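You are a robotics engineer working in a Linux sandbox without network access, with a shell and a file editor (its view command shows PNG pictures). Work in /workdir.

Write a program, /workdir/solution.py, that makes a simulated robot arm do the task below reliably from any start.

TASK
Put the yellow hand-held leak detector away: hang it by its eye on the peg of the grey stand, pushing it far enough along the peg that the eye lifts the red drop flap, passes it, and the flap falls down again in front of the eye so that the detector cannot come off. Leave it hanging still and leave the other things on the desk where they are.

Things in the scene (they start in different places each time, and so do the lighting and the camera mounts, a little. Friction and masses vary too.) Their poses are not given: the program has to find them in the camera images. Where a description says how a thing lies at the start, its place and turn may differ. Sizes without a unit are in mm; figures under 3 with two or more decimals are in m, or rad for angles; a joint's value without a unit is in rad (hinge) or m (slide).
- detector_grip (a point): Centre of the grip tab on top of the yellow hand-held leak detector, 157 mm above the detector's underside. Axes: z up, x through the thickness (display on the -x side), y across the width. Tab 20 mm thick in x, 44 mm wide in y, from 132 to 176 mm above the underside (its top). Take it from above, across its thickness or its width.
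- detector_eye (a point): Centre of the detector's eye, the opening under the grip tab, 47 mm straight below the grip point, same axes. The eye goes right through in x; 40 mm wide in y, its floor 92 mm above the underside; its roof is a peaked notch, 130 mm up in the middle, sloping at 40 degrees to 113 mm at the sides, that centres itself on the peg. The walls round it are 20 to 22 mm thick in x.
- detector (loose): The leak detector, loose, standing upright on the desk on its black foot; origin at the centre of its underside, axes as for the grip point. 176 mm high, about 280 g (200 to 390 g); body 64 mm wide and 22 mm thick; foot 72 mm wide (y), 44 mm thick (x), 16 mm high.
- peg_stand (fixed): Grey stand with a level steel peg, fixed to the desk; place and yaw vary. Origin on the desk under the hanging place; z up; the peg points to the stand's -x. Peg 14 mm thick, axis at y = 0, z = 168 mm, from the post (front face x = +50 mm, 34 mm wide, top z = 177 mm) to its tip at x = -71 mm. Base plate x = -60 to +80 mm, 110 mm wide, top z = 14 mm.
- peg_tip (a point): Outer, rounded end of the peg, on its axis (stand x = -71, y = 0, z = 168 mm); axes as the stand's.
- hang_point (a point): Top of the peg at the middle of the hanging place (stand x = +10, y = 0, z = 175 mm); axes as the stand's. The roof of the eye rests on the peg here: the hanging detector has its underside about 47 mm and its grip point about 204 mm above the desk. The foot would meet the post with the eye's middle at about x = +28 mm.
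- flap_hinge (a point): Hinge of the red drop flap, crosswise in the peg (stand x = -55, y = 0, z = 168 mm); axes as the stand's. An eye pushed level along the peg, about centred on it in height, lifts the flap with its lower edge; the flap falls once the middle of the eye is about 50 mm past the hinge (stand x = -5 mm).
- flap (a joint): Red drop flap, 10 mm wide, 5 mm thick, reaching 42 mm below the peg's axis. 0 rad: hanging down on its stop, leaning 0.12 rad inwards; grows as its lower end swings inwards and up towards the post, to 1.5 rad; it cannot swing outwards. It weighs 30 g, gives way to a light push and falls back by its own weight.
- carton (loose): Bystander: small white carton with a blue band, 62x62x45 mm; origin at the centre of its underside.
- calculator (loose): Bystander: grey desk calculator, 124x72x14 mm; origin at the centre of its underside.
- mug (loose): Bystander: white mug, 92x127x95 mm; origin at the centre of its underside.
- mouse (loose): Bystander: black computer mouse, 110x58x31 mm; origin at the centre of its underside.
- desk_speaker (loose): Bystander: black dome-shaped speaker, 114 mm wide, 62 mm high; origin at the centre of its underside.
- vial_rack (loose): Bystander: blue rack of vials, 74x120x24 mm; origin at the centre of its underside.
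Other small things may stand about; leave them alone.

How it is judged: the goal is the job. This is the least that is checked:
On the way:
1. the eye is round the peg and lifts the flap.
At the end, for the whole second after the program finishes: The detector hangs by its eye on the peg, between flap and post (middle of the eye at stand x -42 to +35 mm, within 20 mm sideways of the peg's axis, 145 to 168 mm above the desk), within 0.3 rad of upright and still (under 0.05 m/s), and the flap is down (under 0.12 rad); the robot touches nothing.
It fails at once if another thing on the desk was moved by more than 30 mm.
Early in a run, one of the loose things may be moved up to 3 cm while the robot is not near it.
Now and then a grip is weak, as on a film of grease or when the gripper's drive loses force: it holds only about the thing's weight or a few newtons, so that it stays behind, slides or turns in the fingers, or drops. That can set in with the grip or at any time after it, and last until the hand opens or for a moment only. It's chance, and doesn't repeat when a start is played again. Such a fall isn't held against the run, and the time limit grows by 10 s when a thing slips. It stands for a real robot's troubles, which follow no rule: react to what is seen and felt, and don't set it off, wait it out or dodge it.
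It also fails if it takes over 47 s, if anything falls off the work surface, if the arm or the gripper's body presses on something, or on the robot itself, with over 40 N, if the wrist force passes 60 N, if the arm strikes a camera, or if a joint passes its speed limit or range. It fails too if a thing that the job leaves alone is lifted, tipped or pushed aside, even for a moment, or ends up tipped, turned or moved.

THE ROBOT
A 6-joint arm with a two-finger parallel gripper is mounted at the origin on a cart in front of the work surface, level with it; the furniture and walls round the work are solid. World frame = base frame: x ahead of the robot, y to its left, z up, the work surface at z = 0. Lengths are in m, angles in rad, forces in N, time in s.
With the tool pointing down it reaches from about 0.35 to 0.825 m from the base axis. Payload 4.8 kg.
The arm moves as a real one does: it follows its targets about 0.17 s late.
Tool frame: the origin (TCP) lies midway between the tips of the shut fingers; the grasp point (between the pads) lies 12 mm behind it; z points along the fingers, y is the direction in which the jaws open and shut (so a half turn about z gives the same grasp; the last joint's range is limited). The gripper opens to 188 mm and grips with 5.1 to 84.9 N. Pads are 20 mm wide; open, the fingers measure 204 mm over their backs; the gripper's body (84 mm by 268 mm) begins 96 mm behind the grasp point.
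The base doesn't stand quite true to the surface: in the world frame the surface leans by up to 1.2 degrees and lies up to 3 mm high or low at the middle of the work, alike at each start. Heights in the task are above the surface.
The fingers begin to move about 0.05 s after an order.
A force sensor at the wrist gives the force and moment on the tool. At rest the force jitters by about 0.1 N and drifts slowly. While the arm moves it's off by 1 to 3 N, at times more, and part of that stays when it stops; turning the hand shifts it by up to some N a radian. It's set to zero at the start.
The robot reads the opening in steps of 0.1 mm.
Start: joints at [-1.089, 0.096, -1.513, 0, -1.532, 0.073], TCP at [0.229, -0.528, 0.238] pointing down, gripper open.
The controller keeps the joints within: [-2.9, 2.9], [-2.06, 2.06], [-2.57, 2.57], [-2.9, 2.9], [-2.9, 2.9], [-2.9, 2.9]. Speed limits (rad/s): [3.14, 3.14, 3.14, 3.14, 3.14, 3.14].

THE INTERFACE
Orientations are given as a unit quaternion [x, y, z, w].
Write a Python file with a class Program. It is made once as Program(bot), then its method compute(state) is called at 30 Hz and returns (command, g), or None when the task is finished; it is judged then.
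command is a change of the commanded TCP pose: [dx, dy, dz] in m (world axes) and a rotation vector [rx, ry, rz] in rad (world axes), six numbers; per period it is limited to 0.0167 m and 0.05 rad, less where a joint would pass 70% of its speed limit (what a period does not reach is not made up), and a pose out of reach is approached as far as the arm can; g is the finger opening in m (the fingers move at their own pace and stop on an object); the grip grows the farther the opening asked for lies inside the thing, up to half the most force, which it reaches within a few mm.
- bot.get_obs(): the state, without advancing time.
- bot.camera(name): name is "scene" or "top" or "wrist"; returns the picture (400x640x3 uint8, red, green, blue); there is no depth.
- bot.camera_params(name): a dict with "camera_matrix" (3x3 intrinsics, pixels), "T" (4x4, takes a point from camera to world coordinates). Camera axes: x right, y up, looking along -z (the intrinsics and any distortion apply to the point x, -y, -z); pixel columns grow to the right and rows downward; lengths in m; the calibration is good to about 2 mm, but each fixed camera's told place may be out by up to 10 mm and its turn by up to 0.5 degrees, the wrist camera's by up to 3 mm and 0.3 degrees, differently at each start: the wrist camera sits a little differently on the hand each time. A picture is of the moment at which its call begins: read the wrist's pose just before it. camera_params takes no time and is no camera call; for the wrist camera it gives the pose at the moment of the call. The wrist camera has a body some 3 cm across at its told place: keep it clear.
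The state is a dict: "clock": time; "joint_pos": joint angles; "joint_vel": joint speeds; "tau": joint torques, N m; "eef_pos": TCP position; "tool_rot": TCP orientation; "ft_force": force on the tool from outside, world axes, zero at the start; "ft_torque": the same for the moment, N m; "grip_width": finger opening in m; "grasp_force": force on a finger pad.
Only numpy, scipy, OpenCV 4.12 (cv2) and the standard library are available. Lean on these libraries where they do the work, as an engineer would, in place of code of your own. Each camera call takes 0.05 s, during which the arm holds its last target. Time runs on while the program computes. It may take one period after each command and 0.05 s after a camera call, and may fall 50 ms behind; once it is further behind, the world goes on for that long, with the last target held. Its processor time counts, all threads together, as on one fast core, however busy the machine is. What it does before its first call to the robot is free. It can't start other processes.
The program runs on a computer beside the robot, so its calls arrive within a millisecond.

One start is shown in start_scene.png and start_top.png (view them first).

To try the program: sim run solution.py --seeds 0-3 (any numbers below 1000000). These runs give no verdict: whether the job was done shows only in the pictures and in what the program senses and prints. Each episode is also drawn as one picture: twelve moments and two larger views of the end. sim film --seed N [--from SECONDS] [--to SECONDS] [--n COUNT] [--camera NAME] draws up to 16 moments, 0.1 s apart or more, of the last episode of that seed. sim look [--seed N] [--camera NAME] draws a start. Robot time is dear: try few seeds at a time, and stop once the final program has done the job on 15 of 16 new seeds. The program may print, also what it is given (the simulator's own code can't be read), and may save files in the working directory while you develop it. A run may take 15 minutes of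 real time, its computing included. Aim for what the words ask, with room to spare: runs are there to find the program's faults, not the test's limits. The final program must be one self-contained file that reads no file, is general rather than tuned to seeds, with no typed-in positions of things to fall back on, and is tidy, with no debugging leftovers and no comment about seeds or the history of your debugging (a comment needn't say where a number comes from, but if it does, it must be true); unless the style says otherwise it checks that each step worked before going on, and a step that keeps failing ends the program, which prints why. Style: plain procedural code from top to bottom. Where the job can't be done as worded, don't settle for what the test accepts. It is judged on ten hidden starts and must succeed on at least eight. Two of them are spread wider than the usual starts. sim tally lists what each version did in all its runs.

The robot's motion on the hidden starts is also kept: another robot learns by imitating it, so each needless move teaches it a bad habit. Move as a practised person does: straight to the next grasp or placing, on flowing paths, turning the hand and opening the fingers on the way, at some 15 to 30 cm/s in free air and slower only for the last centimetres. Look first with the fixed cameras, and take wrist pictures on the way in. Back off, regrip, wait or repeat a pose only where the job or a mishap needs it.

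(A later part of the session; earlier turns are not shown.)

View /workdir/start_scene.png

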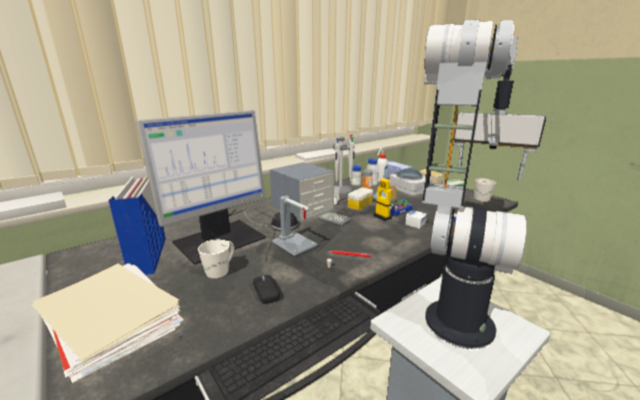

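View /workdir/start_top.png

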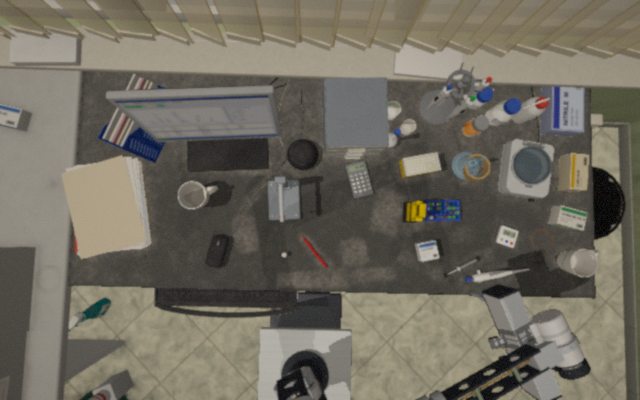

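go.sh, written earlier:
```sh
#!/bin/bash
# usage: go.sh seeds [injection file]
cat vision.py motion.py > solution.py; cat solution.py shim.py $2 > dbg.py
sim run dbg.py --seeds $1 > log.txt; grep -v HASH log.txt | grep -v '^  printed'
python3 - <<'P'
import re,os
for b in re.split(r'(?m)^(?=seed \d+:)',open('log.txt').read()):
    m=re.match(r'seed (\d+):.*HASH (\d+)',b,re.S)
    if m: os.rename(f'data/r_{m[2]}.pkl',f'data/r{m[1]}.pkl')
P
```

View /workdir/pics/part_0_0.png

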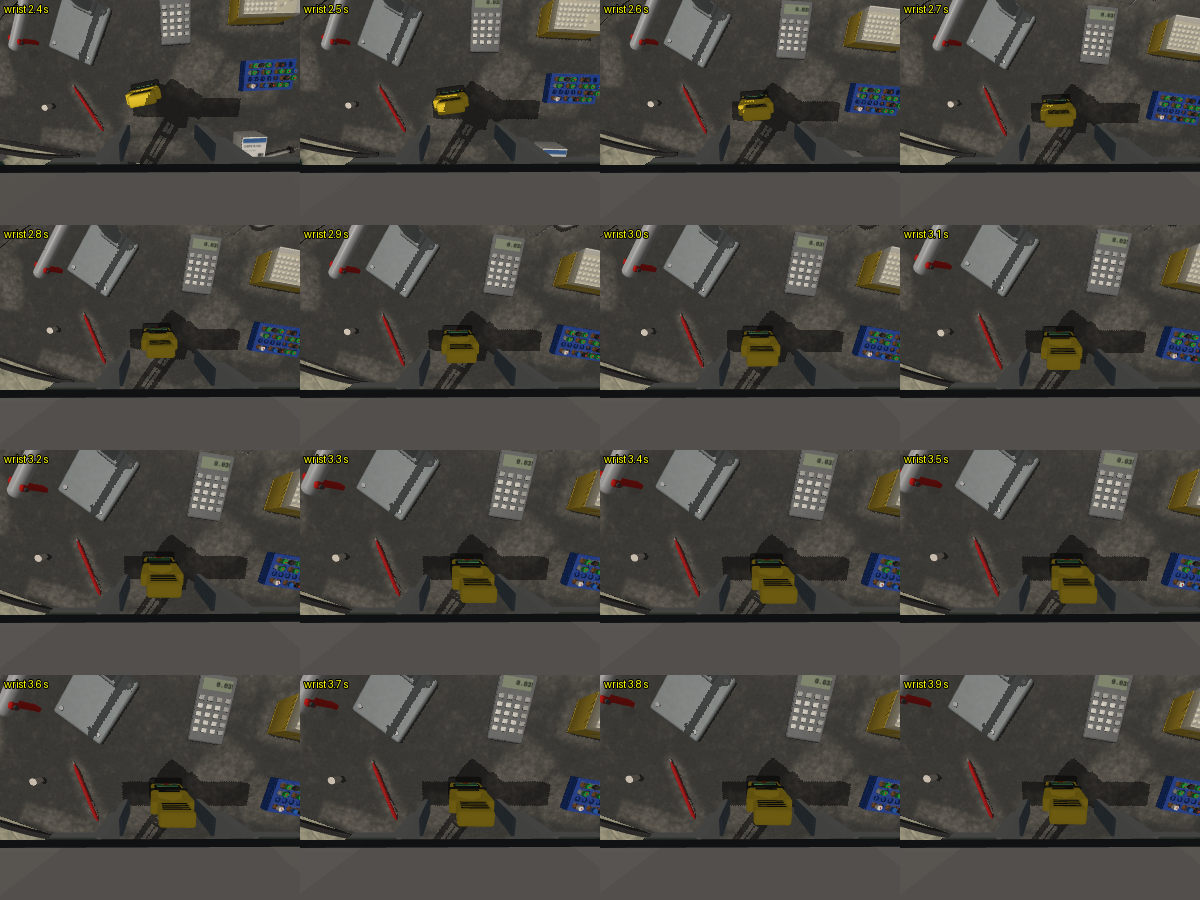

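```bash
cd /workdir; python3 - <<'E'
s=open('motion.py').read()
a=s.index("def step(");b=s.index("    spin = capped")
s=s[:a]+'''def step(job, hand):
    """One control period towards a hand pose."""
    shift = capped(hand[:3] - job.sent_position, 0.015)
'''+s[b:]
s=s.replace(", free=True","").replace(", free=False","").replace(", free)",")")
s=s.replace("sent_position=hand[:3], sent_rotation=hand_rotation(hand), trim=np.zeros(3), trail=[],","sent_position=hand[:3], sent_rotation=hand_rotation(hand),")
s=s.replace("hand = hand_vector(tool_pose(state), 0) * [1, 1, 1, 1, 0, 0]","hand = np.array([*START_TCP, hand_vector(tool_pose(state), 0)[3], 0, 0])")
s=s.replace("PADS =","START_TCP = (0.229, -0.528, 0.238)   # the controller's target at the start\nPADS =").replace("0.088, 0.030","0.106, 0.030")
open('motion.py','w').write(s)
E
sed -i 's/trim=j.trim.copy(),//' shim.py
cat > summ.py <<'E'
from dev import *; import sys, solution as V
for s in sys.argv[1:]:
    P,F,L=pickle.load(open(f'data/r{s}.pkl','rb'))
    T=[l for l in L if l['phase'].startswith('thread') and l['held'] is not None]
    if not T: print(s,'no thread'); continue
    eye=lambda l:V.apply(np.linalg.inv(l['stand'])@V.tool_pose(l)@l['held'],V.EYE)*1000
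    E=np.array([eye(l) for l in T]); on=(E[:,0]>-85)&(abs(E[:,1])<25); H=np.array([l['held'][:3,3] for l in T])*1000
    G=[l for l in L if l['phase'].startswith('let_go') and l['grip_width']<.046]
    f=np.array([l['ft_force'] for l in T])
    print(s,'t %.1f'%L[-1]['clock'],'held',H[0].round(1),H[-1].round(1),'gf %.0f'%min(l['grasp_force'] for l in T[2:]),
      *(('y',E[on,1].min().round(1),E[on,1].max().round(1),'z',E[on,2].min().round(1),E[on,2].max().round(1),'dF',np.ptp(f[on],axis=0).round(1)) if on.any() else ()),'rel',eye(G[-1]).round(1) if G else '', 'stand',(L[-1]['stand'][:3,3]*1000).round(),R.from_matrix(L[-1]['stand'][:3,:3]).as_euler('zyx').round(3))
E
./go.sh 1-8; python3 summ.py 1 2 3 4 5 6 7 8
```

```text
seed 1: ran (10.53 s, 0.1 s of it while the program computed)
  peaks (forces smoothed over 0.04 s; joint_speed as a share of its limit): {'wrist_N': 6.74, 'joint_speed': 0.3}
seed 2: ran (10.51 s, 0.09 s of it while the program computed)
  peaks (forces smoothed over 0.04 s; joint_speed as a share of its limit): {'wrist_N': 6.04, 'joint_speed': 0.21}
seed 3: ran (11.35 s, 0.1 s of it while the program computed)
  peaks (forces smoothed over 0.04 s; joint_speed as a share of its limit): {'wrist_N': 7.02, 'joint_speed': 0.33}
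seed 4: ran (10.62 s, 0.07 s of it while the program computed)
  peaks (forces smoothed over 0.04 s; joint_speed as a share of its limit): {'wrist_N': 7.02, 'joint_speed': 0.4}
seed 5: ran (10.6 s, 0.08 s of it while the program computed)
  peaks (forces smoothed over 0.04 s; joint_speed as a share of its limit): {'wrist_N': 5.54, 'joint_speed': 0.39}
seed 6: stopped at 3.93 s: the program stopped with an error, or used up its computing time (3.93 s, 0.08 s of it while the program computed)
  peaks (forces smoothed over 0.04 s; joint_speed as a share of its limit): {'wrist_N': 3.11, 'joint_speed': 0.19}
    Traceback (most recent call last):
      File "/workdir/dbg.py", line 605, in compute
        r=_P.compute(self,st); j=self.job
      File "/workdir/dbg.py", line 593, in compute
        return next(self.steps, None)
      File "/workdir/dbg.py", line 575, in run
        track_held(job)
        ~~~~~~~~~~^^^^^
      File "/workdir/dbg.py", line 461, in track_held
        fitted, support = fit_detector(in_tool, Estimate(job.held, loose), loose)
                          ~~~~~~~~~~~~^^^^^^^^^^^^^^^^^^^^^^^^^^^^^^^^^^^^^^^^^^^
      File "/workdir/dbg.py", line 231, in fit_detector
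        return fit_outline(view, picture.astype(np.float32), 30, DETECTOR, prior, search)
      File "/workdir/dbg.py", line 601, in fit_outline
        e,s=_fo(view,picture,contrast,parts,prior,search,covers)
            ~~~^^^^^^^^^^^^^^^^^^^^^^^^^^^^^^^^^^^^^^^^^^^^^^^^^
      File "/workdir/dbg.py", line 197, in fit_outline
        points, normals, in_sight = outline(view, parts, pose, covers)
                                    ~~~~~~~^^^^^^^^^^^^^^^^^^^^^^^^^^^
      File "/workdir/dbg.py", line 152, in outline
        clouds = [apply(pose, part) for part in parts]
                  ~~~~~^^^^^^^^^^^^
      File "/workdir/dbg.py", line 63, in apply
        return points @ pose[:3, :3].T + pose[:3, 3]
                        ~~~~^^^^^^^^
    TypeError: 'NoneType' object is not subscriptable
    3.7167 the fingers did not close on the tab
seed 7: ran (11.6 s, 0.08 s of it while the program computed)
  peaks (forces smoothed over 0.04 s; joint_speed as a share of its limit): {'wrist_N': 6.84, 'joint_speed': 0.36}
seed 8: ran (11.96 s, 0.11 s of it while the program computed)
  peaks (forces smoothed over 0.04 s; joint_speed as a share of its limit): {'wrist_N': 5.82, 'joint_speed': 0.3}
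seed 1 drawn, picture: /workdir/pics/film_23_1.png
seed 2 drawn, picture: /workdir/pics/film_23_2.png
seed 3 drawn, picture: /workdir/pics/film_23_3.png
seed 4 drawn, picture: /workdir/pics/film_23_4.png
seed 5 drawn, picture: /workdir/pics/film_23_5.png
seed 6 drawn, picture: /workdir/pics/film_23_6.png
seed 7 drawn, picture: /workdir/pics/film_23_7.png
seed 8 drawn, picture: /workdir/pics/film_23_8.png
8 run
1 t 9.1 held [-1.4 -0.9 -9.4] [-2.  -1.  -8.2] gf 42 y -2.3 1.9 z 167.1 169.3 dF [3.6 3.1 2.3] rel [ 10.7   0.  157.4] stand [541. 101. -10.] [ 0.425 -0.014 -0.015]
2 t 9.1 held [-0.8  1.2 -8.8] [-1.7  1.4 -5.4] gf 42 y -1.7 0.3 z 166.8 168.3 dF [3.9 3.1 3.1] rel [  9.7  -0.2 155.9] stand [591.  27.  -7.] [-0.177  0.013 -0.026]
3 t 9.9 held [-0.9  0.4 -9.3] [-2.   0.6 -6.7] gf 42 y -2.1 1.0 z 167.0 168.1 dF [3.6 2.2 2.4] rel [ 10.2   0.1 156.6] stand [536.  43.  -8.] [ 0.172 -0.011 -0.017]
4 t 9.2 held [  1.9   0.4 -10.9] [  1.5   1.  -10.2] gf 42 y -2.4 0.1 z 166.7 168.5 dF [4.4 2.8 1.7] rel [  9.7  -1.7 159.7] stand [637.   8. -12.] [-0.182 -0.013 -0.034]
5 t 9.2 held [-0.2  1.3 -9.3] [-1.7  1.5 -5.7] gf 42 y -2.7 1.2 z 167.3 169.1 dF [2.5 4.  2.4] rel [  9.8   0.  156.2] stand [547. 132. -12.] [-0.043 -0.002 -0.023]
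Traceback (most recent call last):
  File "/workdir/summ.py", line 3, in <module>
    P,F,L=pickle.load(open(f'data/r{s}.pkl','rb'))
                      ~~~~^^^^^^^^^^^^^^^^^^^^^^^
FileNotFoundError: [Errno 2] No such file or directory: 'data/r6.pkl'
```

```bash
cd /workdir; python3 summ.py 7 8; python3 show.py 5 3.4 9 4 | cut -c1-170; sim film --seed 6 --from 2.3 --to 3.9 --n 8 --camera wrist
```

View /workdir/pics/film_23_6.png

```text
7 t 10.2 held [-1.7  0.  -9.2] [-2.9  0.1 -6.7] gf 42 y -2.1 1.0 z 166.9 167.7 dF [2.8 3.2 2.1] rel [  7.9  -1.5 156.6] stand [565. 262. -12.] [-0.08  -0.011 -0.027]
8 t 10.6 held [ -0.5  -0.2 -10. ] [-1.6 -0.1 -7.4] gf 42 y -1.7 1.9 z 167.1 169.0 dF [2.2 2.2 1.5] rel [ 10.1   0.  156.2] stand [575. 203.  -9.] [ 0.316 -0.009 -0.024]
3.57 thread/glide   [ 368. -310.  196.] err [ -5.3 -26.8  -4.8] F [ 0.7  0.2 -3.1] 43.9 42 eye [-149.  -453.6  156.4] held [-0.9  1.6 -7.4][ 0.02 -0.02 -0.  ]
3.75 thread/glide   [ 374. -286.  203.] err [ -3.  -35.    2.3] F [ 0.6 -0.7 -3.8] 43.9 42 eye [-144.5 -430.   164.1] held [-0.9  1.6 -7.6][ 0.02 -0.01 -0.  ]
3.93 thread/glide   [ 377. -254.  203.] err [ -3.8 -41.3   1.6] F [-1.3 -1.8 -2.7] 43.9 42 eye [-143.3 -398.   164.2] held [-0.8  1.6 -7.9][ 0.02 -0.01 -0.01]
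4.12 thread/glide   [ 382. -217.  204.] err [ -4.1 -47.5   1.7] F [ 0.8  4.3 -3.3] 43.9 42 eye [-141.1 -360.7  164.9] held [-0.7  1.6 -8.1][ 0.02 -0.01 -0.  ]
4.30 thread/glide   [ 386. -176.  204.] err [ -5.5 -53.3   1.7] F [-2.6 -2.9 -1.6] 43.9 42 eye [-139.9 -319.9  165.5] held [-0.7  1.6 -8. ][ 0.02 -0.02 -0.  ]
4.48 thread/glide   [ 392. -128.  205.] err [ -4.4 -53.1   1.6] F [-0.9  0.5 -3.6] 43.9 42 eye [-136.6 -271.   165.8] held [-0.9  1.5 -7.9][ 0.02 -0.01 -0.01]
4.67 thread/glide   [397. -81. 206.] err [ -4.7 -53.6   1.5] F [ 0.5 -1.1 -4.1] 43.9 42 eye [-134.4 -224.   166.2] held [-1.   1.5 -7.7][ 0.02 -0.02 -0.01]
4.85 thread/glide   [402. -32. 206.] err [ -4.7 -50.9   4.3] F [-1.5  1.4 -4.5] 43.9 42 eye [-135.3 -178.2  170.9] held [-1.2  1.5 -7.2][ 0.02 -0.02 -0.01]
5.03 thread/glide   [404.  14. 203.] err [ -8.3 -46.7   4.1] F [ 0.3  1.4 -4.8] 43.9 42 eye [-137.1 -133.4  169.5] held [-1.3  1.5 -7.1][ 0.02 -0.02 -0.02]
5.22 thread/glide   [408.  58. 200.] err [ -7.9 -36.7   2.3] F [ 1.5 -0.1 -3. ] 43.9 42 eye [-135.1  -88.   167.7] held [-1.5  1.6 -6.9][ 0.02 -0.02 -0.01]
5.40 thread/glide   [413.  89. 198.] err [ -6.9 -30.1   0.9] F [ 1.7  0.4 -4.1] 43.9 42 eye [-132.4  -54.8  166.4] held [-1.5  1.5 -6.9][ 0.02 -0.02 -0.01]
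5.58 thread/glide   [416. 117. 198.] err [-10.8 -18.7   0.9] F [ 1.6  0.6 -4.2] 43.9 42 eye [-130.4  -26.8  167.5] held [-1.4  1.5 -6.9][ 0.02 -0.02 -0.01]
5.77 thread/glide   [424. 135. 198.] err [-15.2  -7.7   1. ] F [-0.4  0.8 -2.8] 43.9 42 eye [-123.2   -8.5  168. ] held [-1.5  1.5 -6.6][ 0.02 -0.02 -0.01]
5.95 thread/glide   [436. 142. 198.] err [-20.5  -0.2   0.3] F [-0.8 -0.2 -3. ] 43.9 42 eye [-112.1   -1.   167.1] held [-1.8  1.4 -5.7][ 0.02 -0.02 -0.  ]
6.13 thread/glide   [454. 144. 198.] err [-23.5   2.8   0. ] F [ 0.1  0.  -3.6] 43.9 42 eye [-94.9   1.8 166.9] held [-2.1  1.4 -4.9][ 0.02 -0.02 -0.  ]
6.32 thread/glide   [472. 140. 198.] err [-26.7   0.    0.7] F [-1.2  0.5 -4. ] 43.9 42 eye [-76.1  -1.3 168.1] held [-1.9  1.5 -5.4][ 0.02 -0.02  0.  ]
6.50 thread/glide   [495. 137. 198.] err [-24.5  -1.5   1. ] F [ 1.2 -0.7 -4.3] 43.9 42 eye [-52.7  -2.7 168.5] held [-1.8  1.5 -5.8][ 0.02 -0.02 -0.  ]
6.68 thread/glide   [518. 139. 197.] err [-19.2   0.5   1.2] F [ 0.4  0.6 -3.5] 43.9 42 eye [-29.3  -0.3 168.7] held [-1.6  1.5 -6.1][ 0.02 -0.02 -0.  ]
6.87 thread/glide   [535. 138. 197.] err [-15.6   0.3   0.9] F [ 0.   0.8 -4.7] 43.9 42 eye [-12.9  -0.4 168.2] held [-1.6  1.6 -6.2][ 0.02 -0.02 -0.01]
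7.05 thread/glide   [549. 138. 196.] err [-7.6  1.   0.5] F [ 0.4 -0.7 -3.5] 43.9 42 eye [  1.9   0.9 167.5] held [-1.7  1.6 -5.7][ 0.02 -0.02 -0.01]
7.23 thread/glide   [556. 138. 196.] err [-1.7  1.   0.3] F [ 0.2 -0.4 -3.5] 43.9 42 eye [  8.4   0.9 167.3] held [-1.7  1.5 -5.7][ 0.02 -0.02 -0.01]
7.37 let_go/glide   [557. 138. 196.] err [-0.5  0.7  1.2] F [-0.  -0.4 -3.6] 43.9 42 eye [  9.5   0.7 167.4] held [-1.7  1.5 -5.7][ 0.02 -0.02 -0.01]
7.50 let_go/glide   [557. 137. 196.] err [-0.4  0.7  4.1] F [ 0.  -0.4 -3.7] 43.9 42 eye [  9.6   0.6 167.2] held [-1.7  1.5 -5.7][ 0.02 -0.02 -0.01]
7.63 let_go/glide   [557. 137. 196.] err [-0.1  0.8  7.8] F [-0.6 -0.5 -3.7] 43.9 42 eye [  9.9   0.6 166.7] held [-1.7  1.5 -5.7][ 0.02 -0.02 -0.01]
7.77 let_go/glide   [558. 138. 193.] err [0.9 1.1 7.9] F [ 0.3 -0.  -3.3] 43.9 42 eye [ 11.    1.  163.7] held [-1.7  1.5 -5.7][ 0.02 -0.02 -0.01]
7.90 let_go/glide   [557. 137. 188.] err [0.1 0.7 3.9] F [ 0.5 -0.  -3.7] 43.9 42 eye [ 10.2   0.7 158.9] held [-1.7  1.5 -5.7][ 0.02 -0.02 -0.01]
8.03 let_go/glide   [557. 137. 185.] err [-0.2  0.5  1.6] F [ 0.1 -0.4 -3. ] 43.9 42 eye [  9.8   0.4 156.6] held [-1.7  1.5 -5.7][ 0.02 -0.02 -0.01]
8.17 let_go/hold    [557. 137. 185.] err [-0.  -0.2 -0.2] F [-0.  -1.3 -1.7] 44.8 0 eye [  9.8   0.  156.2] held [-1.7  1.5 -5.7][ 0.02 -0.02 -0.01]
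8.30 let_go/glide   [557. 137. 185.] err [ 0.1 -0.  -1.8] F [ 0.   0.2 -1.6] 70.1 0 eye [  9.9   0.2 156.2] held [-1.7  1.5 -5.7][ 0.02 -0.02 -0.01]
8.43 let_go/glide   [557. 137. 185.] err [ -0.2  -0.1 -14.2] F [ 0.8  0.2 -1.5] 100.0 0 eye [  9.6   0.1 156.2] held [-1.7  1.5 -5.7][ 0.02 -0.02 -0.01]
8.57 let_go/glide   [555. 136. 190.] err [ -2.   -0.7 -29.5] F [ 0.8  0.8 -2.7] 105.7 0 eye [  7.5  -0.8 161.5] held [-1.7  1.5 -5.7][ 0.02 -0.02 -0.01]
8.70 let_go/glide   [556. 136. 208.] err [ -1.1  -0.4 -33.5] F [ 1.7 -1.2 -2.3] 106.0 0 eye [  8.6  -0.9 179.1] held [-1.7  1.5 -5.7][ 0.02 -0.02 -0.01]
8.83 let_go/glide   [557. 137. 231.] err [ -0.2  -0.1 -25.8] F [ 0.8  0.4 -0.6] 106.0 0 eye [  9.7  -1.  201.8] held [-1.7  1.5 -5.7][ 0.02 -0.02 -0.01]
8.97 let_go/glide   [557. 137. 249.] err [  0.1  -0.1 -11. ] F [ 0.2 -0.1 -0.4] 106.0 0 eye [ 10.1  -1.3 220.4] held [-1.7  1.5 -5.7][ 0.02 -0.02 -0.01]
support [(3.5, 'D', 0.95), (3.7, 'D', 0.95), (3.9, 'D', 0.95), (4.0, 'D', 0.95), (4.2, 'D', 0.95), (4.4, 'D', 0.95), (4.6, 'D', 0.97), (4.8, 'D', 0.97), (4.8, 'S', 0.76),
picture: /workdir/pics/part_1_6.png
```

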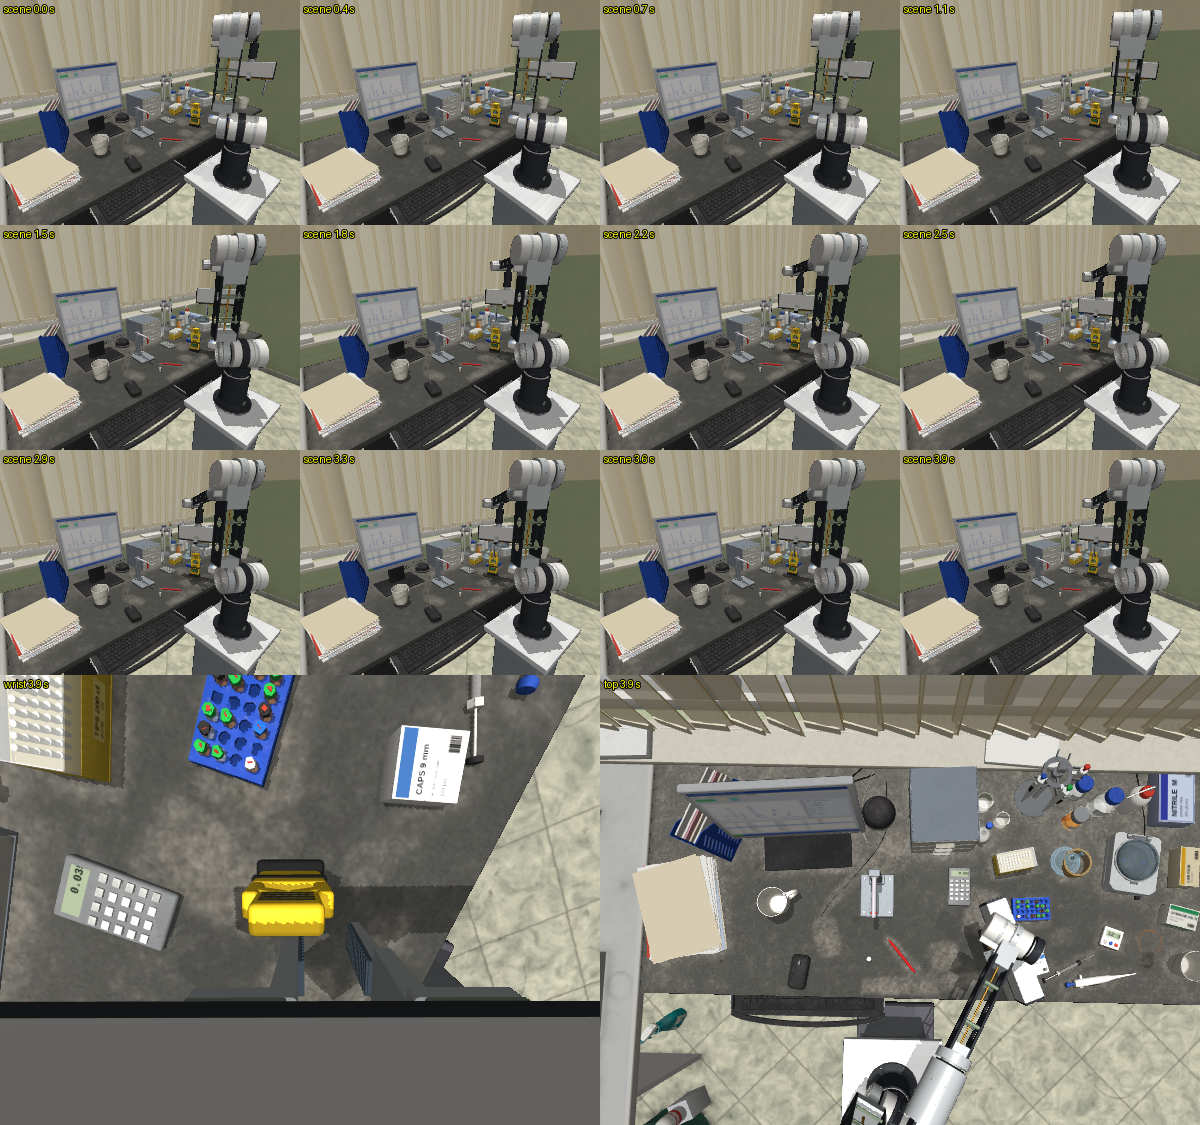

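```bash
cd /workdir; python3 - <<'E'
s=open('vision.py').read()
s=s.replace('''STANDING = make_pose([0, 0, GRIP_HEIGHT])


''','')
s=s.replace('''DETECTOR = [TAB, BODY]
''','''DETECTOR = [TAB, BODY]
UNDERSIDE = np.array([0, 0, -GRIP_HEIGHT])
''')
s=s.replace('''# ---------------------------------------------------------------- finding things
''','''# ---------------------------------------------------------------- finding things

# The ways in which the detector can rest, above a desk at height 0.
STANDING = make_pose([0, 0, GRIP_HEIGHT])
HANGING = make_pose([0, 0, 0.204])
ON_FACE = make_pose([0, 0, 0.0115], turn("y", np.pi / 2 + 0.075))
ON_EDGE = make_pose([0, 0, 0.031], turn("x", np.pi / 2 + 0.034))

''')
s=s.replace('''def detector_candidates(view, rests, gap):''','''def detector_candidates(view, rests, gap, plausible=in_reach):''').replace("if not in_reach(place) or area","if not plausible(place) or area")
a=s.index("def flap_patch");b=s.index("def peg_ridge")
s=s[:a]+'''def flap_pixels(scene, stand_pose, radius=14):
    """Rows and columns of the largest red blob of the scene picture near the place of the hanging flap."""
    corner = np.int32(project(scene, apply(stand_pose, FLAP))) - radius
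    patch = cv2.getRectSubPix(scene.image, (2 * radius + 1,) * 2, tuple(corner + float(radius)))
    count, labels = cv2.connectedComponents((redness(patch) > 0.25).astype(np.uint8))
    largest = max(range(1, count), key=lambda i: np.sum(labels == i), default=-1)
    return np.argwhere(labels == largest) + corner[::-1]


def flap_is_down(scene, flap):
    """Whether the scene picture is red where the lower half of the flap hung at the start."""
    lower = flap[flap[:, 0] >= np.median(flap[:, 0])]
    return np.mean(redness(scene.image)[tuple(lower.T)] > 0.25) > 0.4


'''+s[b:]
s=s.replace("flap_patch(scene, pose).sum() >= 6","len(flap_pixels(scene, pose)) >= 6")
s+='''

def clear_places(top):
    """Points of the desk that have only bare desk round them in the top picture."""
    cell = 0.005
    x, y = np.meshgrid(np.arange(0.25, 0.80, cell), np.arange(-0.6, 0.6, cell))
    points = np.dstack([x, y, 0 * x])
    colour = np.log(sample(top.image, project(top, points)) + 10.0)
    colour -= np.median(colour, axis=(0, 1))
    bare = (np.abs(colour.mean(2)) < 0.45) & (np.ptp(colour, axis=2) < 0.2)
    room = cv2.distanceTransform(np.pad(bare, 1).astype(np.uint8), cv2.DIST_L2, 3)[1:-1, 1:-1] * cell
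    return points[(room > 0.055) & (np.hypot(x, y) > 0.37)]
'''
open('vision.py','w').write(s)
E
cat > motion.py <<'E'


# ---------------------------------------------------------------- moving the arm
# A hand pose is a vector: the TCP's x, y, z, then yaw, pitch and roll away from pointing down.

DOWN = np.diag([1.0, -1, -1])
START_TCP = (0.229, -0.528, 0.238)   # the controller's target at the start
PADS = 0.012                         # from the grasp point to the TCP
BUMP = 10.0                          # a force that means an unwanted contact, N


def hand_rotation(hand):
    return Rotation.from_euler("ZYX", hand[3:]) * Rotation.from_matrix(DOWN)


def hand_vector(pose, near_yaw):
    yaw, pitch, roll = Rotation.from_matrix(pose[:3, :3] @ DOWN).as_euler("ZYX")
    return np.array([*pose[:3, 3], near_yaw + wrap(yaw - near_yaw), pitch, roll])


def raised(hand, height):
    return hand + [0, 0, height, 0, 0, 0]


def capped(vector, limit):
    return vector * min(1, limit / (np.linalg.norm(vector) + 1e-12))


def step(job, hand):
    """One control period towards a hand pose."""
    shift = capped(hand[:3] - job.sent_position, 0.015)
    spin = capped((hand_rotation(hand) * job.sent_rotation.inv()).as_rotvec(), 0.045)
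    job.hand = hand
    job.sent_position = job.sent_position + shift
    job.sent_rotation = Rotation.from_rotvec(spin) * job.sent_rotation
    yield np.append(shift, spin), job.opening
    job.force += 0.4 * (job.state["ft_force"] - job.force)


def glide(job, route, speeds, watch=lambda: None, linger=0.1):
    """Flow through the hand poses that route() gives, each leg starting before the last has ended.
    The route is read anew every period, so it follows the estimates. Stops early, and returns the
    reason, on a bump or as soon as watch() gives one."""
    points = np.array([job.hand, *route()])
    legs = np.diff(points, axis=0)
    durations = 0.2 + np.maximum(np.linalg.norm(legs[:, :3], axis=1) / speeds, np.linalg.norm(legs[:, 3:], axis=1) / 0.9)
    shared = np.minimum(0.4, 0.6 * np.minimum(durations[:-1], durations[1:]))
    starts = np.append(0, np.cumsum(durations[:-1] - shared))
    elapsed, clock, before = 0, job.state["clock"] - 1 / 30, job.force.copy()
    while elapsed < starts[-1] + durations[-1] + linger:
        elapsed += min(job.state["clock"] - clock, 0.06)
        clock = job.state["clock"]
        points[1:] += 0.3 * (np.array(route()) - points[1:])
        done = (1 - np.cos(np.pi * np.clip((elapsed - starts) / durations, 0, 1))) / 2
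        yield from step(job, points[0] + done @ np.diff(points, axis=0))
        if min(np.linalg.norm(job.force - before), np.linalg.norm(job.force)) > BUMP:
            stop_here(job)
            yield from hold(job, 0.3)
            return "the hand or the detector bumped into something"
        reason = watch()
        if reason:
            return reason
    return None


def hold(job, seconds, until=lambda: False):
    end = job.state["clock"] + seconds
    while job.state["clock"] < end and not until():
        yield from step(job, job.hand)


def stop_here(job):
    """Make the place where the hand now is its target."""
    job.hand = np.append(job.state["eef_pos"], job.hand[3:])


# ---------------------------------------------------------------- keeping track with the wrist camera

PICTURE_GAP = 0.18
GRIPPED = np.diag(np.square([0.0005, 0.0005, 0.006, 0.02, 0.05, 0.02]))   # play in the fingers between pictures


def picture_due(job):
    return job.state["clock"] - job.pictured >= PICTURE_GAP


def wrist_picture(job):
    view, state = take(job.bot, "wrist")
    job.pictured = state["clock"]
    return view, tool_pose(state)


def desk_height(job, place):
    """Height of the desk, from where the detector stood and where the stand is."""
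    known = np.array([job.origin, job.stand.pose[:3, 3]])
    return np.average(known[:, 2], weights=1 / (np.linalg.norm(known[:, :2] - place[:2], axis=1) + 0.005))


def track_stand(job, view, detector_pose):
    fitted, support = fit_stand(view, job.stand, job.stand.cov + spread(0.001, 1e-4, 1e-3, 0.005), detector_pose)
    if support is None:
        return
    if support > 0.55:
        job.stand, job.stand_seen = Estimate(fitted.pose, fitted.cov + spread(3e-4, 3e-4, 1e-4, 1e-3)), job.pictured
    else:
        job.stand = Estimate(job.stand.pose, job.stand.cov + spread(0.003, 0.001, 1e-3, 0.01))


def search_detector(view, rests, near, radius):
    """The best fit among the yellow blobs within radius of a place, or None."""
    best = (1.2, None)
    candidates = detector_candidates(view, rests, 7, lambda place: np.linalg.norm((place - near)[:2]) < radius)
    for overlap, pose in sorted(candidates, key=lambda candidate: -candidate[0])[:3]:
        fitted, support = fit_detector(view, Estimate(pose, spread(0.02, 0.006, 0.04, 0.2)), spread(0.006, 0.003, 0.02, 0.08))
        if support and support > 0.6 and overlap + support > best[0]:
            best = (overlap + support, fitted)
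    return best[1]


def note_detector(job, estimate):
    ends = np.array([[0, 0, 0], UNDERSIDE])
    if np.abs(apply(estimate.pose, ends) - apply(job.detector.pose, ends)).max() > 0.005:
        job.detector_moved = job.pictured
    job.detector, job.detector_seen = estimate, job.pictured


def track_loose(job):
    """Update the detector, which may have been shifted, and the stand."""
    if not picture_due(job):
        return
    view, _ = wrist_picture(job)
    pose = job.detector.pose
    prior = Estimate(pose, job.detector.cov + spread(0.010, 3e-4, 0.005, 0.08))
    fitted, support = fit_detector(view, prior, prior.cov)
    if support and support > 0.65:
        note_detector(job, fitted)
    elif support is not None:
        found = search_detector(view, [make_pose([0, 0, pose[2, 3]], pose[:3, :3])], apply(pose, EYE), 0.07)
        if found:
            note_detector(job, found)
    track_stand(job, view, job.detector.pose)


def track_held(job, guesses=None, play=GRIPPED):
    """Update the detector's pose in the hand, and the stand. False if it is not seen in the hand."""
    view, tool = wrist_picture(job)
    in_tool = view._replace(T=np.linalg.inv(tool) @ view.T)
    fits = [fit_detector(in_tool, Estimate(guess, play), play) for guess in guesses or [job.held]]
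    fitted, support = max(fits, key=lambda fit: fit[1] or 0)
    if not support or support < 0.55:
        return False
    job.held = fitted.pose
    job.detector = Estimate(tool @ job.held, spread(0.003, 0.003, 0.03, 0.03))
    track_stand(job, view, job.detector.pose)
    return True


def lost_hold(job):
    """Keeps track of the held detector; says why if it is gone."""
    if job.state["grip_width"] < job.gripped_width - 0.006 or (picture_due(job) and not track_held(job)):
        job.held = None
        return "the detector slipped out of the fingers"
    return None


def eye_on_stand(job):
    """The middle of the detector's eye, in the stand's frame."""
    pose = job.detector.pose if job.held is None else tool_pose(job.state) @ job.held
    return apply(np.linalg.inv(job.stand.pose) @ pose, EYE)


def on_peg(eye, from_x=-0.060):
    return from_x < eye[0] < 0.045 and abs(eye[1]) < 0.02 and eye[2] > 0.140


# ---------------------------------------------------------------- the steps of the job
# Each step is a generator of commands that returns what went wrong, or None.

TAB_WIDTH = 0.044
HANG_X = 0.010
THREAD_Z = PEG_HEIGHT - 0.001   # the eye's middle, level with the peg
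HANG_Z = 0.157                  # the eye's middle when its roof rests on the peg


def close_on(job, goal, width, margin):
    """Come down on the hand pose goal() with the fingers a margin clear of the detector, and grip it."""
    job.opening = width + 2 * margin
    away = np.linalg.norm((goal() - job.hand)[:2]) > margin / 2
    climb = [raised(job.hand, goal()[2] + 0.065 - job.hand[2])] if away and job.hand[2] < goal()[2] + 0.04 else []

    def route():
        return climb + [raised(goal(), 0.065)] * int(away) + [goal()]

    trouble = yield from glide(job, route, [0.15] * len(climb) + [0.22] * int(away) + [0.11], lambda: track_loose(job))
    if trouble:
        return trouble
    for _ in range(3):
        job.pictured = -np.inf
        track_loose(job)
        if job.detector_seen < job.pictured:
            return "the detector is not seen between the fingers"
        if np.linalg.norm((goal() - job.hand)[:3]) < 0.004:
            break
        trouble = yield from glide(job, lambda: [goal()], [0.08])
        if trouble:
            return trouble
    else:
        return "the detector does not keep still"

    job.opening = width - 0.014
    yield from hold(job, 0.8, lambda: job.state["grasp_force"] > 25)
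    if abs(job.state["grip_width"] - width) > 0.005:
        return "the fingers did not close on the detector"
    job.gripped_width = job.state["grip_width"]
    job.held = np.linalg.inv(tool_pose(job.state)) @ job.detector.pose
    if not track_held(job, play=GRIPPED + spread(0.001, 1e-4, 0.02, 0.02)):
        job.held = None
        return "the detector is not seen in the hand"
    return None


def grasp(job):
    """Take the tab from above, across its width, which leaves the wrist camera looking along the peg."""
    midway = (job.hand[3] + heading(job.stand.pose)) / 2
    yaw = midway + wrap(heading(job.detector.pose) - midway, np.pi)

    def goal():
        pose = job.detector.pose
        return np.array([*pose[:3, 3] - [0, 0, PADS], yaw + wrap(heading(pose) - yaw, np.pi), 0, 0])

    trouble = yield from close_on(job, goal, TAB_WIDTH, 0.031)
    if trouble:
        return trouble
    if job.held[0, 0] < 0:
        job.held = job.held @ make_pose([0, 0, 0], turn("z", np.pi))
    if job.origin is None:
        job.origin = apply(job.detector.pose, UNDERSIDE)
    if np.linalg.norm(job.held[:3, 3] + [0, 0, PADS]) > 0.009 or job.held[2, 2] > -np.cos(0.15):
        return "the detector sits askew in the fingers"
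    return None


def hand_for(job, point, place, rotation):
    """Hand pose that gives the held detector a rotation and puts one of its points at a place.
    The hand stays upright for tilts too small to matter."""
    hand = hand_vector(make_pose(place, rotation @ job.held[:3, :3].T), job.hand[3])
    hand[4:] -= np.clip(hand[4:], -0.04, 0.04)
    hand[:3] -= hand_rotation(hand).apply(apply(job.held, point))
    return hand


def hand_for_eye(job, x, z):
    """Hand pose that puts the middle of the eye at (x, 0, z) of the stand, square to the peg."""
    stand = job.stand.pose
    return hand_for(job, EYE, apply(stand, np.array([x, 0, z])), turn("z", heading(stand)))


def thread(job, hang_x):
    """Lift the detector, carry it to the peg and push its eye along, past the flap."""
    gripped, start = job.held, eye_on_stand(job)
    lifted = raised(job.hand, THREAD_Z + 0.003 - start[2])
    front = -0.125 - 0.25 * max(0, start[0] + 0.125)

    def route():
        approach = [lifted] if on_peg(start, -0.07) else [lifted, hand_for_eye(job, front, THREAD_Z)]
        return approach + [hand_for_eye(job, hang_x, THREAD_Z)]

    def watch():
        trouble = lost_hold(job)
        if trouble:
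            return trouble
        eye = eye_on_stand(job)
        entering = on_peg(eye, -0.10) and eye[0] < -0.05
        slid = np.linalg.norm(apply(job.held, EYE) - apply(gripped, EYE))
        if slid > 0.008 and not entering:
            return "the detector slid in the fingers"
        if on_peg(eye, -0.12) and eye[0] < -0.10 and job.state["clock"] - job.stand_seen > 1.5:
            return "the peg is not seen ahead"
        return None

    return (yield from glide(job, route, [0.14, 0.10] if on_peg(start, -0.07) else [0.14, 0.21, 0.10], watch, linger=0))


def lower(job, route, speeds):
    """Follow a route until something takes the held detector's weight."""
    before = job.force[2]

    def watch():
        near = job.state["eef_pos"][2] - route()[-1][2] < 0.010
        return (near and job.force[2] - before > 2.0) or lost_hold(job)

    yield from glide(job, route, speeds, watch, linger=0.2)
    if job.held is not None:
        stop_here(job)


def rest_on_peg(job, x):
    yield from lower(job, lambda: [hand_for_eye(job, x, HANG_Z - 0.002)], [0.04])


def open_fingers(job):
    if job.held is not None:
        job.detector = Estimate(tool_pose(job.state) @ job.held, spread(0.003, 0.003, 0.03, 0.03))
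    job.held, job.opening = None, job.gripped_width + 0.045
    yield from hold(job, 0.5, lambda: job.state["grip_width"] > job.gripped_width + 0.012)


def hang(job, hang_x):
    """Hang the standing detector on the peg and let go of it."""
    trouble = yield from grasp(job)
    trouble = trouble or (yield from thread(job, hang_x))
    if trouble:
        return trouble
    yield from rest_on_peg(job, hang_x)
    yield from open_fingers(job)
    return None


def withdraw(job):
    """Lift the hand clear of the hanging detector and check the result."""
    clear = raised(job.hand, job.detector.pose[2, 3] + 0.060 - job.hand[2])
    if clear[2] > job.hand[2]:
        trouble = yield from glide(job, lambda: [clear], [0.15], lambda: track_loose(job), linger=0.15)
        if trouble:
            return trouble
    yield from hold(job, 4, lambda: track_loose(job) or job.detector_seen > max(job.detector_moved + 0.3, job.state["clock"] - 0.3))
    if job.detector_seen < job.state["clock"] - 0.5 or not on_peg(eye_on_stand(job)):
        return "the detector is not seen on the peg"
    if eye_on_stand(job)[0] < -0.035 or not flap_is_down(take(job.bot, "scene")[0], job.flap):
        return "the flap is not down in front of the eye"
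    return None


# ---------------------------------------------------------------- after a mishap

def set_down(job):
    """Stand the held detector on the nearest bare piece of desk."""
    pose = tool_pose(job.state) @ job.held
    foot = apply(pose, UNDERSIDE)
    if foot[2] - desk_height(job, foot) < 0.005 and pose[2, 2] > np.cos(0.1):
        return
    eye = eye_on_stand(job)
    off_tip = [hand_for_eye(job, -0.125, eye[2])] if on_peg(eye, -0.10) else []
    places = clear_places(job.top) + job.stand.pose[:3, 3] - job.stand_in_top
    beside = apply(np.linalg.inv(job.stand.pose), places)
    places = np.vstack([places[(beside[:, 0] < -0.125) | (np.abs(beside[:, 1]) > 0.12)], job.origin])
    place = places[np.argmin(np.linalg.norm(places[:, :2] - job.hand[:2], axis=1))]
    place[2] = desk_height(job, place)
    upright = turn("z", heading(pose))

    def route():
        landed = hand_for(job, UNDERSIDE, place, upright)
        return off_tip + [raised(landed, max(0.012, 0.5 * (foot[2] - place[2]))), raised(landed, -0.003)]

    yield from lower(job, route, [0.10] * len(off_tip) + [0.18, 0.05])


def put_aside(job):
    """Leave the detector, if it is still held, where it is safe, and open the hand."""
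    if job.held is not None:
        eye = eye_on_stand(job)
        if on_peg(eye):
            ahead = apply(np.linalg.inv(job.stand.pose), job.hand[:3] - job.state["eef_pos"] + job.stand.pose[:3, 3])[0]
            yield from rest_on_peg(job, min(eye[0] + ahead, HANG_X))
        else:
            yield from set_down(job)
    yield from open_fingers(job)


def look_again(job):
    """Find the detector, once it has come to rest, from where the hand is or else from higher up."""
    near = apply(job.detector.pose, EYE)
    level = make_pose([0, 0, desk_height(job, near) if job.origin is not None else 0])
    rests = [level @ rest for rest in (STANDING, HANGING, ON_FACE, ON_EDGE)]
    for height in (None, 0.34):
        if height:
            lookout = np.array([*near[:2], height, job.hand[3], 0, 0])
            yield from glide(job, lambda: [raised(job.hand, 0) * 0 + lookout], [0.2])
        for _ in range(3):
            found = search_detector(wrist_picture(job)[0], rests, near, 0.3)
            if found:
                note_detector(job, found)
            yield from hold(job, 0.2)
            track_loose(job)
            if found and job.detector_seen == job.pictured > job.detector_moved:
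                return None
    return "the detector cannot be found"


def hits_stand(job, hand):
    """Whether the gripper's body would meet the peg or the post with the hand low over the desk."""
    spine = apply(job.stand.pose, np.array([[x, 0, PEG_HEIGHT] for x in np.linspace(-0.06, 0.07, 14)]))
    local = hand_rotation(hand).inv().apply(spine - hand[:3])
    return np.any((np.abs(local[:, 1]) < 0.155) & (local[:, 0] > -0.065) & (local[:, 0] < 0.065))


def stand_up(job):
    """Take the fallen detector lightly near its top, lift it so that it swings upright, and set it down."""
    pose = job.detector.pose
    on_face = abs(pose[2, 0]) > abs(pose[2, 1])
    azimuth = np.arctan2(pose[1, 3], pose[0, 3])
    yaw = azimuth + wrap(np.arctan2(-pose[1, 2], -pose[0, 2]) - azimuth)
    if abs(yaw - azimuth) > 2.6:
        yaw = azimuth + wrap(yaw + np.pi - azimuth)

    def goal(along):
        pose = job.detector.pose
        x, y, z = apply(pose, np.array([0, 0, along]))
        z = max(z - PADS, desk_height(job, pose[:3, 3]) + 0.004)
        return np.array([x, y, z, yaw + wrap(np.arctan2(pose[1, 2], pose[0, 2]) - yaw, np.pi), 0, 0])

    grips = [(0.0, TAB_WIDTH if on_face else 0.020), (-0.050, 0.064 if on_face else 0.022)]
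    grips = [grip for grip in grips if not hits_stand(job, goal(grip[0]))]
    if not grips:
        return "the detector lies too close to the stand to be taken"
    along, width = grips[0]
    if job.hand[2] < 0.15:
        clear = raised(job.hand, 0.2 - job.hand[2])
        yield from glide(job, lambda: [clear], [0.2])
    overhead = np.array([*goal(along)[:2], max(job.hand[2], 0.21), *goal(along)[3:]])
    trouble = yield from glide(job, lambda: [overhead], [0.2], lambda: track_loose(job), linger=0)
    trouble = trouble or (yield from close_on(job, lambda: goal(along), width, 0.012))
    if trouble:
        return trouble

    job.opening = job.gripped_width - 0.003
    while job.state["grasp_force"] > 9 and job.opening < job.gripped_width:
        job.opening += 0.0002
        yield from hold(job, 0.05)
    length = GRIP_HEIGHT + along
    to_foot = -length * job.detector.pose[:3, 2] * [1, 1, 0]
    arc = [job.hand + [*to_foot[:2] * share, length * rise, 0, 0, 0] for share, rise in ((0.3, 0.75), (1, 1.08))]
    trouble = yield from glide(job, lambda: arc, [0.14, 0.14], linger=0.5)
    job.opening = width - 0.014
    yield from hold(job, 0.2)
    pivot = apply(job.held, np.array([0, 0, along])) * [0, 1, 0] - [0, 0, PADS]
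    swing = np.arctan2(job.held[0, 2], -job.held[2, 2])
    guesses = [make_pose(pivot, turn("y", swing * share) @ job.held[:3, :3]) @ make_pose([0, 0, -along])
               for share in (1, 0.88, 0.76, 0.64, 0.5)]
    if not track_held(job, guesses, spread(0.004, 0.004, 0.06, 0.03)):
        job.held = None
        return "the detector slipped out of the fingers"
    if trouble:
        return trouble
    yield from set_down(job)
    yield from open_fingers(job)
    return (yield from look_again(job))


# ---------------------------------------------------------------- the whole job

TRIES = 5


def run(job):
    job.top, scene = take(job.bot, "top")[0], take(job.bot, "scene")[0]
    job.detector, job.stand = find_detector(job.top, scene), find_stand(job.top, scene)
    if job.detector is None or job.stand is None:
        print("Stopped: the", "detector" if job.detector is None else "stand", "was not found.")
        return
    job.flap, job.stand_in_top = flap_pixels(scene, job.stand.pose), job.stand.pose[:3, 3]
    yield from step(job, job.hand)

    hang_x = HANG_X
    for _ in range(TRIES):
        trouble = None
        if job.detector.pose[2, 2] < np.cos(0.6):
            trouble = yield from stand_up(job)
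        if not trouble and not on_peg(eye_on_stand(job), hang_x - 0.012):
            trouble = yield from hang(job, hang_x)
        if not trouble:
            trouble = yield from withdraw(job)
            if not trouble:
                print("Done: the detector hangs behind the flap.")
                return
            hang_x = HANG_X + 0.013
        print(f"At {job.state['clock']:.1f} s: {trouble}.")
        yield from put_aside(job)
        lost = yield from look_again(job)
        if lost:
            print(f"Stopped: {lost}.")
            return
    print(f"Stopped after {TRIES} tries: {trouble}.")


class Program:
    def __init__(self, bot):
        state = bot.get_obs()
        hand = np.array([*START_TCP, hand_vector(tool_pose(state), 0)[3], 0, 0])
        self.job = SimpleNamespace(
            bot=bot, state=state, force=np.zeros(3),
            hand=hand, opening=state["grip_width"], sent_position=hand[:3], sent_rotation=hand_rotation(hand),
            top=None, flap=None, stand=None, stand_in_top=None, stand_seen=-np.inf, pictured=-np.inf,
            detector=None, detector_seen=-np.inf, detector_moved=-np.inf, origin=None,
            held=None, gripped_width=TAB_WIDTH)
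        self.steps = run(self.job)

    def compute(self, state):
        self.job.state = state
        return next(self.steps, None)
E
sed -i 's/raised(job.hand, 0) \* 0 + lookout/lookout/' motion.py
python3 - <<'E'
s=open('/workdir/shim.py').read()
s=s.replace("        r=_P.compute(self,st); j=self.job\n","        j=self.job\n        try: r=_P.compute(self,st)\n        except Exception:\n            import traceback; print(traceback.format_exc()); r=None\n").replace("'/'.join(names[1:-1])","'/'.join(n for n in names[1:-1] if n!='hang'),det=j.detector and j.detector.pose")
open('/workdir/shim.py','w').write(s)
s=open('/workdir/summ.py').read()
s=s.replace("l['phase'].startswith('let_go') and","l['phase'].startswith('rest_on') and l['held'] is not None and").replace("'stand',","'end',(V.apply(np.linalg.inv(L[-1]['stand'])@L[-1]['det'],V.EYE)*1000).round(1),'up %.2f'%np.arccos(min(1,L[-1]['det'][2,2])),'flap %.2f'%fl,'stand',").replace("    f=np","    sc=[p[1][0] for p in P if p[0]=='scene']; top,s0=V.View(*P[0][1]),V.View(*P[1][1]); fp=V.flap_pixels(s0,L[0]['stand']); lo=fp[fp[:,0]>=np.median(fp[:,0])]; fl=np.mean(V.redness(sc[-1])[tuple(lo.T)]>.25)\n    f=np")
open('/workdir/summ.py','w').write(s)
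E
./go.sh 6,0,9 ; python3 summ.py 6 0 9
```

```text
seed 6: ran (13.22 s, 0.07 s of it while the program computed)
  peaks (forces smoothed over 0.04 s; joint_speed as a share of its limit): {'wrist_N': 6.9, 'joint_speed': 0.2}
    At 3.5 s: the fingers did not close on the detector.
    Done: the detector hangs behind the flap.
seed 0: ran (11.02 s, 0.08 s of it while the program computed)
  peaks (forces smoothed over 0.04 s; joint_speed as a share of its limit): {'wrist_N': 6.35, 'joint_speed': 0.43}
    Done: the detector hangs behind the flap.
seed 9: ran (10.54 s, 0.09 s of it while the program computed)
  peaks (forces smoothed over 0.04 s; joint_speed as a share of its limit): {'wrist_N': 5.43, 'joint_speed': 0.28}
    Done: the detector hangs behind the flap.
seed 0 drawn, picture: /workdir/pics/film_26_0.png
seed 6 drawn, picture: /workdir/pics/film_26_6.png
seed 9 drawn, picture: /workdir/pics/film_26_9.png
3 run
6 t 11.9 held [ -0.2   1.4 -10.1] [-1.2  1.8 -5.8] gf 42 y -1.4 2.4 z 167.2 168.8 dF [2.3 3.1 2.5] rel [ 10.   -0.1 156.5] end [ 11.8  -1.5 158.5] up 0.02 flap 1.00 stand [601.  61.  -6.] [ 0.028 -0.003 -0.017]
0 t 9.6 held [  0.7   1.3 -10.7] [-0.2  1.7 -8.2] gf 42 y -2.5 0.5 z 167.1 168.1 dF [4.8 3.3 3. ] rel [ 10.3  -0.2 157.3] end [ 11.5  -1.8 156.6] up 0.02 flap 1.00 stand [599.  20.  -5.] [-0.22  -0.015 -0.018]
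9 t 9.1 held [  0.2   1.9 -11.1] [-0.8  2.2 -9.1] gf 42 y -2.5 1.9 z 167.1 168.9 dF [2.5 2.1 1.8] rel [ 10.6  -0.5 158.2] end [ 12.9  -1.3 158.9] up 0.02 flap 1.00 stand [595.  22.  -8.] [ 0.309 -0.015 -0.022]
```

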